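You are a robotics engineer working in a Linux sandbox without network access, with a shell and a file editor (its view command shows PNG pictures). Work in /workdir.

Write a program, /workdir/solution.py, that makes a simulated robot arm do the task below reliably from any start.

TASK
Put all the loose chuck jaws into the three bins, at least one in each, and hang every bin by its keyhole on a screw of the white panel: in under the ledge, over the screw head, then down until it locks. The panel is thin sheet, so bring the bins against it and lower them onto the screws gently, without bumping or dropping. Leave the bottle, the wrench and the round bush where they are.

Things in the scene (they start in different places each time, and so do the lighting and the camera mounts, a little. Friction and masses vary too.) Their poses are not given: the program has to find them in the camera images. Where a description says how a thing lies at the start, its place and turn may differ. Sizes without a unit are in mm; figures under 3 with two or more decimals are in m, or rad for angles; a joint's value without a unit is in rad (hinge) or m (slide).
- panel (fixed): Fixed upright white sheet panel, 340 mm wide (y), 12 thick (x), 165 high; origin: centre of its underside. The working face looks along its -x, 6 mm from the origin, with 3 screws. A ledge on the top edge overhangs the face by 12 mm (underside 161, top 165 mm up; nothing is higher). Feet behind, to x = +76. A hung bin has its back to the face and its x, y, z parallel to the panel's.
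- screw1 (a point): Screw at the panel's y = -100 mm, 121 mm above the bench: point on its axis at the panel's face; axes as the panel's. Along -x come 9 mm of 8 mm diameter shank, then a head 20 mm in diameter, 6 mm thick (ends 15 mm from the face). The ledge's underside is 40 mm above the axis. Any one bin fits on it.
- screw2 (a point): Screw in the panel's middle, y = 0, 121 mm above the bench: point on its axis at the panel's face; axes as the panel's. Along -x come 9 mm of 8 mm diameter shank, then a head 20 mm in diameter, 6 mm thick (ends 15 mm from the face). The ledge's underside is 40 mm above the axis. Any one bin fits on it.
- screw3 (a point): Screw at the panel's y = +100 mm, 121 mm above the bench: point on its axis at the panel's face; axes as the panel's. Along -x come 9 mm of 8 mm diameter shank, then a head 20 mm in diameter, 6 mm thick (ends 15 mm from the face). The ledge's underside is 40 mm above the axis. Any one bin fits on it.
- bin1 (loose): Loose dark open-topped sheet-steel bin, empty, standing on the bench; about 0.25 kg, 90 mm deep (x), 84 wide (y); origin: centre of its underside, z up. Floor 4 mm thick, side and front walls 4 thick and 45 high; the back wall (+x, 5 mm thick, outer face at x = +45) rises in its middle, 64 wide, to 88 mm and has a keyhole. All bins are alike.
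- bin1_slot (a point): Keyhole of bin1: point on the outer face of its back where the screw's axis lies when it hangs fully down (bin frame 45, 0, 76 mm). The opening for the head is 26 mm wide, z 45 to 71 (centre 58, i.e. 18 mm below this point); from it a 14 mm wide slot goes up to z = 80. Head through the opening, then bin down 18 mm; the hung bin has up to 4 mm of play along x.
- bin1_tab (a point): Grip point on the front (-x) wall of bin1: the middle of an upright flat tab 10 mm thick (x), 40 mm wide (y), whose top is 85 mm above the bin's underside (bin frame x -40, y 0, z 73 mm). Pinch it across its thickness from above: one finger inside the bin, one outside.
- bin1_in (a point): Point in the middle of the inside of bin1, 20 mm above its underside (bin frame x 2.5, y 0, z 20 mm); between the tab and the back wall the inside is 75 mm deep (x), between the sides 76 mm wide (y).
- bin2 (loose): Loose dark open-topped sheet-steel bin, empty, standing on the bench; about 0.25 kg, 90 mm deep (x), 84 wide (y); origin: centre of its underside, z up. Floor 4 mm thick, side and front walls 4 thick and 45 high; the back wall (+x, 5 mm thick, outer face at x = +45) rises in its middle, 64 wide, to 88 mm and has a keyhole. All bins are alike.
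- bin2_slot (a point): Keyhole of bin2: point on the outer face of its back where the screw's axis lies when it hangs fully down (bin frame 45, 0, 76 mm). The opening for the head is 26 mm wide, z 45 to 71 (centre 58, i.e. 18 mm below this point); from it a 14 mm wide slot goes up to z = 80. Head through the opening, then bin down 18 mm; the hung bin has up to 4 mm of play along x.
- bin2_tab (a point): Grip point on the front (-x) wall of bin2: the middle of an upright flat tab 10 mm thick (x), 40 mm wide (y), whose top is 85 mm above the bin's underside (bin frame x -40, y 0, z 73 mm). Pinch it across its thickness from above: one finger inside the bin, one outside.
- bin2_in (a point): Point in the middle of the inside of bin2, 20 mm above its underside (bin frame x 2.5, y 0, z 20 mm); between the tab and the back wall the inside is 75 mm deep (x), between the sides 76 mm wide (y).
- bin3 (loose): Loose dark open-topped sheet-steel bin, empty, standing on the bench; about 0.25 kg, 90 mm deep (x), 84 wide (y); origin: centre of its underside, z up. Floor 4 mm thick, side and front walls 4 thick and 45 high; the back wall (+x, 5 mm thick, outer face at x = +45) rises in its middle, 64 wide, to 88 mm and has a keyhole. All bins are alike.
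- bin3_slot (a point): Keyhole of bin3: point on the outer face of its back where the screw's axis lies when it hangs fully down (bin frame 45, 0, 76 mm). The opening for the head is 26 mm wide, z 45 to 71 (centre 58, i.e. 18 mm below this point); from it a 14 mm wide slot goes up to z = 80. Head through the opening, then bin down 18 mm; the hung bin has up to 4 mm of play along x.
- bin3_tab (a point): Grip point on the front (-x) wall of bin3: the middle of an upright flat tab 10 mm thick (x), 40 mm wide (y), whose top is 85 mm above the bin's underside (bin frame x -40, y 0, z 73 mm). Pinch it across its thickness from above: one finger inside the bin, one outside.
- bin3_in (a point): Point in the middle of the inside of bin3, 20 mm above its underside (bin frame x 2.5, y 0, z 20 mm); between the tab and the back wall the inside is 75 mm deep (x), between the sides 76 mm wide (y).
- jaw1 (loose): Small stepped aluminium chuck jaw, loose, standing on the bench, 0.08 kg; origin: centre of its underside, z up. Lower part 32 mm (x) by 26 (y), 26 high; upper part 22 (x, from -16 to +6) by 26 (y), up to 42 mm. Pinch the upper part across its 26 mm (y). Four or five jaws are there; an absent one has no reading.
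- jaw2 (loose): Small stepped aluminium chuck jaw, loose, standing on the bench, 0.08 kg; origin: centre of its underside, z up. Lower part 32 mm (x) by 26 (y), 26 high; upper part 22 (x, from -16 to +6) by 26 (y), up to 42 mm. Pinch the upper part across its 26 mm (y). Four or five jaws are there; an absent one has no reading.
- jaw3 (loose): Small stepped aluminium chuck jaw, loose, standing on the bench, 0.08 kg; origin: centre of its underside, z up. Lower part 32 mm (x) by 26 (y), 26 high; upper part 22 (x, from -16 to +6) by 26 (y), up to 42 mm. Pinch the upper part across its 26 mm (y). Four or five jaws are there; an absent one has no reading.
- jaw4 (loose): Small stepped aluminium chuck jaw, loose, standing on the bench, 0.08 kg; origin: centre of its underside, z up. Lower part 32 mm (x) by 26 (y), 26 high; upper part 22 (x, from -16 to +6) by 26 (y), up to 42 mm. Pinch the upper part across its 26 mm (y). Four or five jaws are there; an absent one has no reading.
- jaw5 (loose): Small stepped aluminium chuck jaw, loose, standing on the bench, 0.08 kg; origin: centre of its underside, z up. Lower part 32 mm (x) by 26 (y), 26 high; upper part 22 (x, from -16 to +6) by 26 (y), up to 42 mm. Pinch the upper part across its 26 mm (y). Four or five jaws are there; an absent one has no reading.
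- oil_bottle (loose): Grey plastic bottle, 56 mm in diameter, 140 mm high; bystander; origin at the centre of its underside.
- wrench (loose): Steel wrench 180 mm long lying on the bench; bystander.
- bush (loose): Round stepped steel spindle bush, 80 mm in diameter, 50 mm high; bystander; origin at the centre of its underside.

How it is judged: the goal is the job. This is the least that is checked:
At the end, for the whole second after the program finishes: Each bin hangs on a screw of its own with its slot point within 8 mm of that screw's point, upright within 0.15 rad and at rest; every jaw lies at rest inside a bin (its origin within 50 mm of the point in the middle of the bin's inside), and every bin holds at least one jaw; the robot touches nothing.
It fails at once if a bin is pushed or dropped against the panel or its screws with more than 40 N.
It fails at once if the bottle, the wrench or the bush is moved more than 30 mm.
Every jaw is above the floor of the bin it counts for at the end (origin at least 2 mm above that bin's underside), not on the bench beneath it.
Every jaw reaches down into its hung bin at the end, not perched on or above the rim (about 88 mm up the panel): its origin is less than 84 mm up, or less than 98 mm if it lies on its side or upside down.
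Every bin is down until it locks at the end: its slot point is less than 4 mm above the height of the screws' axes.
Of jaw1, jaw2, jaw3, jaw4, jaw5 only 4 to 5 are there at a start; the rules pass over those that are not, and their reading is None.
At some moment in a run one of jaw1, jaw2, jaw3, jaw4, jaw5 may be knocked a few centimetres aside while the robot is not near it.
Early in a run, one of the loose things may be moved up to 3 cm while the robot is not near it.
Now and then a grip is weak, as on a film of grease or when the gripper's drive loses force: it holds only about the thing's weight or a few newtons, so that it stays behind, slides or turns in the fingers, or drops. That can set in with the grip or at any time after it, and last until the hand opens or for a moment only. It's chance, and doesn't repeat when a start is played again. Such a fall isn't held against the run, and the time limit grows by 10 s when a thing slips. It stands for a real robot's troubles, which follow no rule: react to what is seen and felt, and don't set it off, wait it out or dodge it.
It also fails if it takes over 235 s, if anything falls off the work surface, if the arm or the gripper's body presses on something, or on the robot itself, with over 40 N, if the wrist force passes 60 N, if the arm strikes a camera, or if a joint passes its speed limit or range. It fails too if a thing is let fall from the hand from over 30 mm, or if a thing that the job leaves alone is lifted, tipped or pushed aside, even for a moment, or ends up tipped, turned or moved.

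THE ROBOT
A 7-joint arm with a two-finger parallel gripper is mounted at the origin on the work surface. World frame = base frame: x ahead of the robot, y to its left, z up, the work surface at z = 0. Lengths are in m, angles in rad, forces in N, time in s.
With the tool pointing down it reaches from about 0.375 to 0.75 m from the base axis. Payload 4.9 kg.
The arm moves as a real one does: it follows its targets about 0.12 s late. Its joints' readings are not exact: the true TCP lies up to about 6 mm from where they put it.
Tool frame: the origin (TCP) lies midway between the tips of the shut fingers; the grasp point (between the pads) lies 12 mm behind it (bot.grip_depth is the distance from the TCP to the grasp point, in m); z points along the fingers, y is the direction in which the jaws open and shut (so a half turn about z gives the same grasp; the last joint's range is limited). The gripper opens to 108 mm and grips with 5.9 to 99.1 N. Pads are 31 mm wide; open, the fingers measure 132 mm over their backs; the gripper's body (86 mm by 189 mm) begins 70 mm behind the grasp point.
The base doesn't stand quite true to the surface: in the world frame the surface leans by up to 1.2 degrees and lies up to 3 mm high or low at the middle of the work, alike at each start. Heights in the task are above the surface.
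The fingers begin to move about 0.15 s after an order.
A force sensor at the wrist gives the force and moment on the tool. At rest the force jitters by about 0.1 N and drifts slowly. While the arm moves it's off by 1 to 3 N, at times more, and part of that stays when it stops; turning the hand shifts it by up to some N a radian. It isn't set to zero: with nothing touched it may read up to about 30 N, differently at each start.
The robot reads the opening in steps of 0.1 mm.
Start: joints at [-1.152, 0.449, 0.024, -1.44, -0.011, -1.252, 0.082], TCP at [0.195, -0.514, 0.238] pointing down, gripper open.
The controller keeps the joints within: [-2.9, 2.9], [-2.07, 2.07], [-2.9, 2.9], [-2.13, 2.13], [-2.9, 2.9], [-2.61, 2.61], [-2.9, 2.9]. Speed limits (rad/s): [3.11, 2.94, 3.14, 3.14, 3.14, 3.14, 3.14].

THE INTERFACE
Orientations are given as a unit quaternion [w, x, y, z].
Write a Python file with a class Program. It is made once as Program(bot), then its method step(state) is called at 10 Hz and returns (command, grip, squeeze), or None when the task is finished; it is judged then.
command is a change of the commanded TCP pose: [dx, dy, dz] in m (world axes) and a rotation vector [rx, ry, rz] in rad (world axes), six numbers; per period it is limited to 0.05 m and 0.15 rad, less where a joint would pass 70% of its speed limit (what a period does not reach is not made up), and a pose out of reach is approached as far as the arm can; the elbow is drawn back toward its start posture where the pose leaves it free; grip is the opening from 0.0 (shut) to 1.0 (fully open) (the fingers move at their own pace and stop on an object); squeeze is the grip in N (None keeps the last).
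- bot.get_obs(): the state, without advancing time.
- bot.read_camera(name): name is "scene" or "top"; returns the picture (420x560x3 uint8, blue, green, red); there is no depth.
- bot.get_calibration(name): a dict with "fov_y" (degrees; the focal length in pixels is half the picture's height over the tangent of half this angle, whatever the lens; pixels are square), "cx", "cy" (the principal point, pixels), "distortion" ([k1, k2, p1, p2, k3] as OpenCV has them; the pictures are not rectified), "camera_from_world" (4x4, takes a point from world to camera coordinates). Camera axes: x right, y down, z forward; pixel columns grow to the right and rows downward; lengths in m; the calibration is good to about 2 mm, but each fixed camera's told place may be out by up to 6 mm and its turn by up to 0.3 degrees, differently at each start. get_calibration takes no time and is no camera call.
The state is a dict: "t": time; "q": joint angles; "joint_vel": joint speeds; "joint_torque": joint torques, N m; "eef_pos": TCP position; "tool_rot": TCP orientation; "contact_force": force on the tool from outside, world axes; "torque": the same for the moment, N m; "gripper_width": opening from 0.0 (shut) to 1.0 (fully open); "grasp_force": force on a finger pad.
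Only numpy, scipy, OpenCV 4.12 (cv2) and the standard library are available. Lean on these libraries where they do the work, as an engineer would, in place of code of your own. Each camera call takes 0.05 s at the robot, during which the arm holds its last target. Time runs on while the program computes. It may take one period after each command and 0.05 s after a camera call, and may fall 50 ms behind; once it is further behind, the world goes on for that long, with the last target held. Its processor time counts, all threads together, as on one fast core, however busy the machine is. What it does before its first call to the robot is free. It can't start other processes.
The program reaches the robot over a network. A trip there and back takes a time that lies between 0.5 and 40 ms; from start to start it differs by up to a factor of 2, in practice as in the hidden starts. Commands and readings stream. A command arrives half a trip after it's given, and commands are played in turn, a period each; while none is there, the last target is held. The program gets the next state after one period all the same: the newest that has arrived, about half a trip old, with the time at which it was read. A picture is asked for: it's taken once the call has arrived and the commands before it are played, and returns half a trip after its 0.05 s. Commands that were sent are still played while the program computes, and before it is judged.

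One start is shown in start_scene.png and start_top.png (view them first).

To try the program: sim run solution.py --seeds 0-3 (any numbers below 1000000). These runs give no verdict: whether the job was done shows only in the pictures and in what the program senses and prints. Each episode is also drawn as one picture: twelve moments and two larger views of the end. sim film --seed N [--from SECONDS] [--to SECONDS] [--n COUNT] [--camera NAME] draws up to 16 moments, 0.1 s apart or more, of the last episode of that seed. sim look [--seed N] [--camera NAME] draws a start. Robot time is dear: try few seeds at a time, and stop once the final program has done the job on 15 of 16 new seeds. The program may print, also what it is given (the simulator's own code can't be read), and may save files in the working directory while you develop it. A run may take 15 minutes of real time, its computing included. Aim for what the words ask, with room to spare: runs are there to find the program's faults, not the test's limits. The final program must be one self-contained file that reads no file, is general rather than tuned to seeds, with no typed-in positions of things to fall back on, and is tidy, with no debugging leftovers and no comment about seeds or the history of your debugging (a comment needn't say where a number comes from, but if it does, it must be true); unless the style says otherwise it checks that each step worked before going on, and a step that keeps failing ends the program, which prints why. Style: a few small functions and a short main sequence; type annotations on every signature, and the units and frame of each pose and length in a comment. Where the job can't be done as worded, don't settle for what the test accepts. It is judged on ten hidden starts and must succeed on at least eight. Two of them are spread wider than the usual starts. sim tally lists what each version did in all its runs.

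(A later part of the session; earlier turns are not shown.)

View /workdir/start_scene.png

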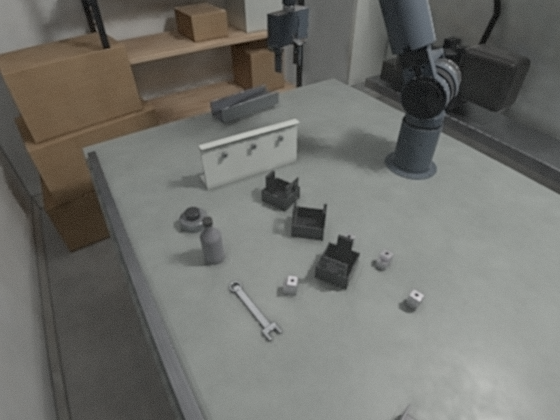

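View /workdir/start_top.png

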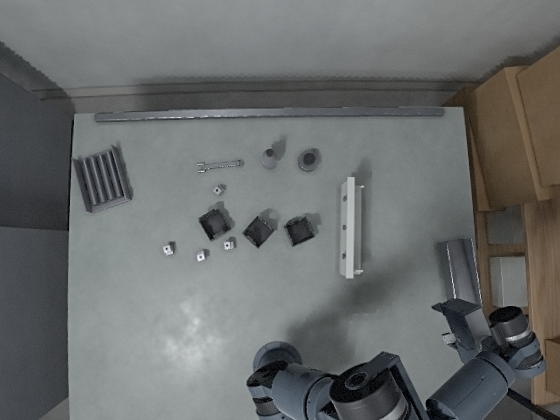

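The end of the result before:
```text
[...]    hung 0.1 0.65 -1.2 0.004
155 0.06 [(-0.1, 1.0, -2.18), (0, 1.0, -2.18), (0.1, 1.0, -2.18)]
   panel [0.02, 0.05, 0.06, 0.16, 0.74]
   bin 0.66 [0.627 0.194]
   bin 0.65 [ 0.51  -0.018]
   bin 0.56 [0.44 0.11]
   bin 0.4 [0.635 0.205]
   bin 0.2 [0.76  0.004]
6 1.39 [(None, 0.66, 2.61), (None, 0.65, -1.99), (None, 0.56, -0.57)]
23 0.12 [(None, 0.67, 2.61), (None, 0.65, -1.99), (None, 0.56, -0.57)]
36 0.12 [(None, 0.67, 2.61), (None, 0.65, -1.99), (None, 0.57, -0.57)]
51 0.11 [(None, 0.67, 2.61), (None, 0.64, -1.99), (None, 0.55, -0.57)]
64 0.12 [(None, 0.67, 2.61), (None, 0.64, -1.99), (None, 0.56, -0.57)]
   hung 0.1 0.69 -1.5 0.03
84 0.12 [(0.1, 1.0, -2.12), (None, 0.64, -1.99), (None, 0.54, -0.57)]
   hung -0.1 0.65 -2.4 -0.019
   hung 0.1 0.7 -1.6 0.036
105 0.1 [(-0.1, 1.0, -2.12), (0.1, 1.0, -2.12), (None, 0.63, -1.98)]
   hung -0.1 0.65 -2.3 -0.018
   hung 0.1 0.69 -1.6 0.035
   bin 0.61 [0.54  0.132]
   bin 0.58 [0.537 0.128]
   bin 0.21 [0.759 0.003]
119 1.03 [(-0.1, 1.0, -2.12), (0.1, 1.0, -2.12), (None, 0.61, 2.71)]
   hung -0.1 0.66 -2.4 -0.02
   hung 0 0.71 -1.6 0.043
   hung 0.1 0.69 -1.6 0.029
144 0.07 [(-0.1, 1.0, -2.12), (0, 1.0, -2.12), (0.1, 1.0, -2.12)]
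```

```bash
cd /workdir; cat > go.sh <<'E'
cat dev.py hook.py > run_dev.py; sim run run_dev.py --seeds $1 > out_$1.txt; cat out_$1.txt >> all.txt
grep -vE 'width (26\.[0-9]|9\.8)$|felt|hung|panel \[|recheck|bin 0\.[012]|drawn' out_$1.txt | sed 's/^ *//' | awk '/^(held|short|high|carry|bin 0)/{printf " | %s",$0;next}{printf "\n%s",$0}'; echo; grep recheck out_$1.txt | awk '$4<0.7*$3{print}'
E
sh go.sh 3-6
```

```text

seed 3: ran (140.32 s, 5.81 s of it while the program computed)
peaks (forces smoothed over 0.04 s; joint_speed as a share of its limit): {'wrist_N': 7.46, 'joint_speed': 0.39}
printed:
file runs/r007.pkl | bin 0.78 [ 0.44  -0.116] | bin 0.72 [0.645 0.165] | bin 0.71 [ 0.625 -0.069]
bottle [(0.42, 0.585, 0.255), (0.69, 0.778, 0.017)]
jaw 0.3 0 [ 0.259 -0.367]
cams [array([ 0.3,  0.5,  0. ,  0.3, -0.3, -0.1]), array([ 0.6,  0.1, -0.4, -0. ,  0.6,  0.1])] [(73, 0.19), (58, 0.15), (68, 0.16)]
jaw 0.3 0 [ 0.259 -0.367]
10.3 put_jaw [0, 0, 0] 5
jaw 0.31 0 [ 0.259 -0.367]
24.4 put_jaw [0, 0, 1] 5
jaw 0.28 0 [ 0.253 -0.365]
39.0 put_jaw [0, 0, 2] 5
jaw 0.31 0 [ 0.259 -0.367]
53.1 put_jaw [0, 1, 2] 5
jaw 0.3 0 [ 0.259 -0.367]
67.4 put_jaw [0, 2, 2] 5
jaw 0.27 0 [ 0.254 -0.366]
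81.8 hang_bin [1, 2, 2] 5 | carry height 0.127 0.034 [ 0.43 -0.18  0.06  0.58] | held 0.71 [-0.  -0.8  0.5] 151 | short -1.1 | high -0.1
jaw 0.28 0 [ 0.259 -0.368]
99.1 hang_bin [1, 2, 2] 5 | carry height 0.127 0.034 [ 0.67 -0.1   0.06 -1.44] | held 0.53 [0.  2.1 1.5] 122 | short -1.3 | high 0.8
jaw 0.25 0 [ 0.254 -0.366]
117.8 hang_bin [1, 2, 2] 5 | carry height 0.127 0.034 [0.64 0.2  0.06 2.54] | held 0.61 [ 0.   0.9 -1.1] 138 | short -0.8 | high -0.9
Done: every bin hangs on its screw with its jaws.
seed 4: ran (164.42 s, 8.48 s of it while the program computed)
peaks (forces smoothed over 0.04 s; joint_speed as a share of its limit): {'wrist_N': 20.78, 'joint_speed': 0.45}
printed:
file runs/r005.pkl | bin 0.66 [0.565 0.146] | bin 0.66 [0.565 0.146] | bin 0.66 [0.642 0.037] | bin 0.63 [ 0.566 -0.083]
bottle [(0.37, 0.543, 0.31), (0.79, 0.758, 0.042)]
cams [array([ 0.6, -0.6, -0.3,  0.5, -0.1, -0.5]), array([ 0.1,  0.6,  0.4, -0.4,  0.1,  0.5])] [(69, 0.29), (70, 0.2), (69, 0.18)]
10.1 put_jaw [0, 0, 0] 4
jaw 0.25 0 [0.725 0.165]
22.8 put_jaw [1, 0, 0] 4
27 s: the jaw is not in the fingers (opening 12.0 mm)
30.7 put_jaw [1, 0, 0] 4
jaw 0.25 0 [0.724 0.165]
44.1 put_jaw [2, 0, 0] 4
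58.7 shift_bin [2, 0, 1] 4 | carry height 0.17 0.034 [ 0.66  0.01  0.06 -2.6 ] | bin 0.67 [0.443 0.041] | bin 0.67 [0.443 0.041]
75.8 put_jaw [2, 1, 0] 4
90.0 hang_bin [2, 1, 1] 4 | carry height 0.127 0.034 [ 0.45  0.19  0.06 -0.1 ] | held 0.57 [ 0.  -1.2 -0.4] 140 | short -1.8 | high -0.8
107.2 hang_bin [1, 2, 1] 4 | carry height 0.173 0.034 [0.55 0.21 0.06 2.29] | held 0.3 [-0.   0.2 -1.9] 98 | short -1.6 | high -2.0
128.7 shift_bin [1, 2, 1] 4 | carry height 0.127 0.034 [ 0.58 -0.21  0.06  0.37] | bin 0.73 [0.51  0.049] | bin 0.73 [0.51  0.049] | bin 0.73 [0.51  0.049]
144.7 hang_bin [1, 2, 1] 4 | carry height 0.127 0.034 [0.48 0.15 0.06 0.84] | held 0.39 [-0.  -2.7  3.2] 115 | short -1.5 | high 2.9
Done: every bin hangs on its screw with its jaws.
seed 5: ran (163.27 s, 8.64 s of it while the program computed)
peaks (forces smoothed over 0.04 s; joint_speed as a share of its limit): {'wrist_N': 20.13, 'joint_speed': 0.44}
printed:
file runs/r004.pkl | bin 0.6 [ 0.545 -0.061] | bin 0.6 [0.558 0.148] | bin 0.52 [0.644 0.037] | bin 0.52 [0.644 0.038]
bottle [(0.43, 0.605, 0.235), (0.68, 0.753, -0.01)]
cams [array([-0.2, -0.1, -0.7,  0.7, -0.7, -0.6]), array([-0.2,  0.3,  0.4,  0. ,  0.2,  1. ])] [(76, 0.16), (66, 0.18), (65, 0.14)]
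10.4 put_jaw [0, 0, 0] 4
24.2 put_jaw [0, 1, 0] 4
37.8 shift_bin [0, 2, 0] 4
width 4.7 | carry height 0.13 0.034 [ 0.56 -0.04  0.07  2.85] | bin 0.65 [0.441 0.04 ] | bin 0.65 [0.441 0.04 ]
54.0 put_jaw [2, 0, 0] 4
67.8 shift_bin [2, 0, 1] 4
width 4.7
72 s: the bin stands the other way round
76.8 shift_bin [2, 0, 1] 4 | carry height 0.173 0.034 [ 0.69  0.08  0.06 -1.16] | bin 0.67 [0.399 0.188] | bin 0.67 [0.399 0.188]
92.4 put_jaw [2, 1, 0] 4
105.1 hang_bin [2, 1, 1] 4 | carry height 0.127 0.034 [ 0.45  0.18  0.06 -0.1 ] | held 0.64 [ 0.  -3.4  0.5] 166 | short -1.9 | high -0.6
122.8 hang_bin [1, 2, 1] 4 | carry height 0.127 0.034 [0.57 0.33 0.06 0.26] | held 0.57 [-0.  -3.4  0.2] 141 | short -2.0 | high -0.1
142.0 hang_bin [1, 2, 1] 4 | carry height 0.127 0.034 [ 0.44  0.53  0.06 -0.09] | held 0.63 [ 0.  -0.8 -0.2] 159 | short -1.9 | high -0.8
Done: every bin hangs on its screw with its jaws.
seed 6: ran (126.94 s, 4.62 s of it while the program computed)
peaks (forces smoothed over 0.04 s; joint_speed as a share of its limit): {'wrist_N': 8.28, 'joint_speed': 0.34}
printed:
file runs/r006.pkl | bin 0.68 [ 0.649 -0.099] | bin 0.68 [0.559 0.109] | bin 0.65 [0.691 0.148]
bottle [(0.26, 0.616, 0.226), (0.78, 0.758, 0.055)]
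cams [array([-0.1,  0. , -1. , -0.1, -0.9, -0.2]), array([ 0.3,  0.5, -0.2, -0.4,  0.4, -0. ])] [(73, 0.26), (73, 0.21), (67, 0.19)]
9.9 put_jaw [0, 0, 0] 4
23.0 put_jaw [0, 1, 0] 4
36.6 put_jaw [0, 2, 0] 4
50.8 put_jaw [0, 2, 1] 4
64.9 hang_bin [1, 2, 1] 4 | carry height 0.127 0.034 [ 0.67 -0.09  0.06 -0.43] | held 0.66 [ 0.   0.6 -0.8] 149 | short -1.0 | high -0.9
83.1 hang_bin [1, 2, 1] 4 | carry height 0.127 0.034 [0.54 0.14 0.06 2.37] | held 0.56 [-0.   1.7 -1.3] 138 | short -0.6 | high -1.4
104.4 hang_bin [2, 1, 1] 4 | carry height 0.2 0.034 [ 0.71  0.27  0.06 -0.21] | held 0.46 [0.  0.5 1.7] 125 | short -1.4 | high 1.4
Done: every bin hangs on its screw with its jaws.
4 run
```

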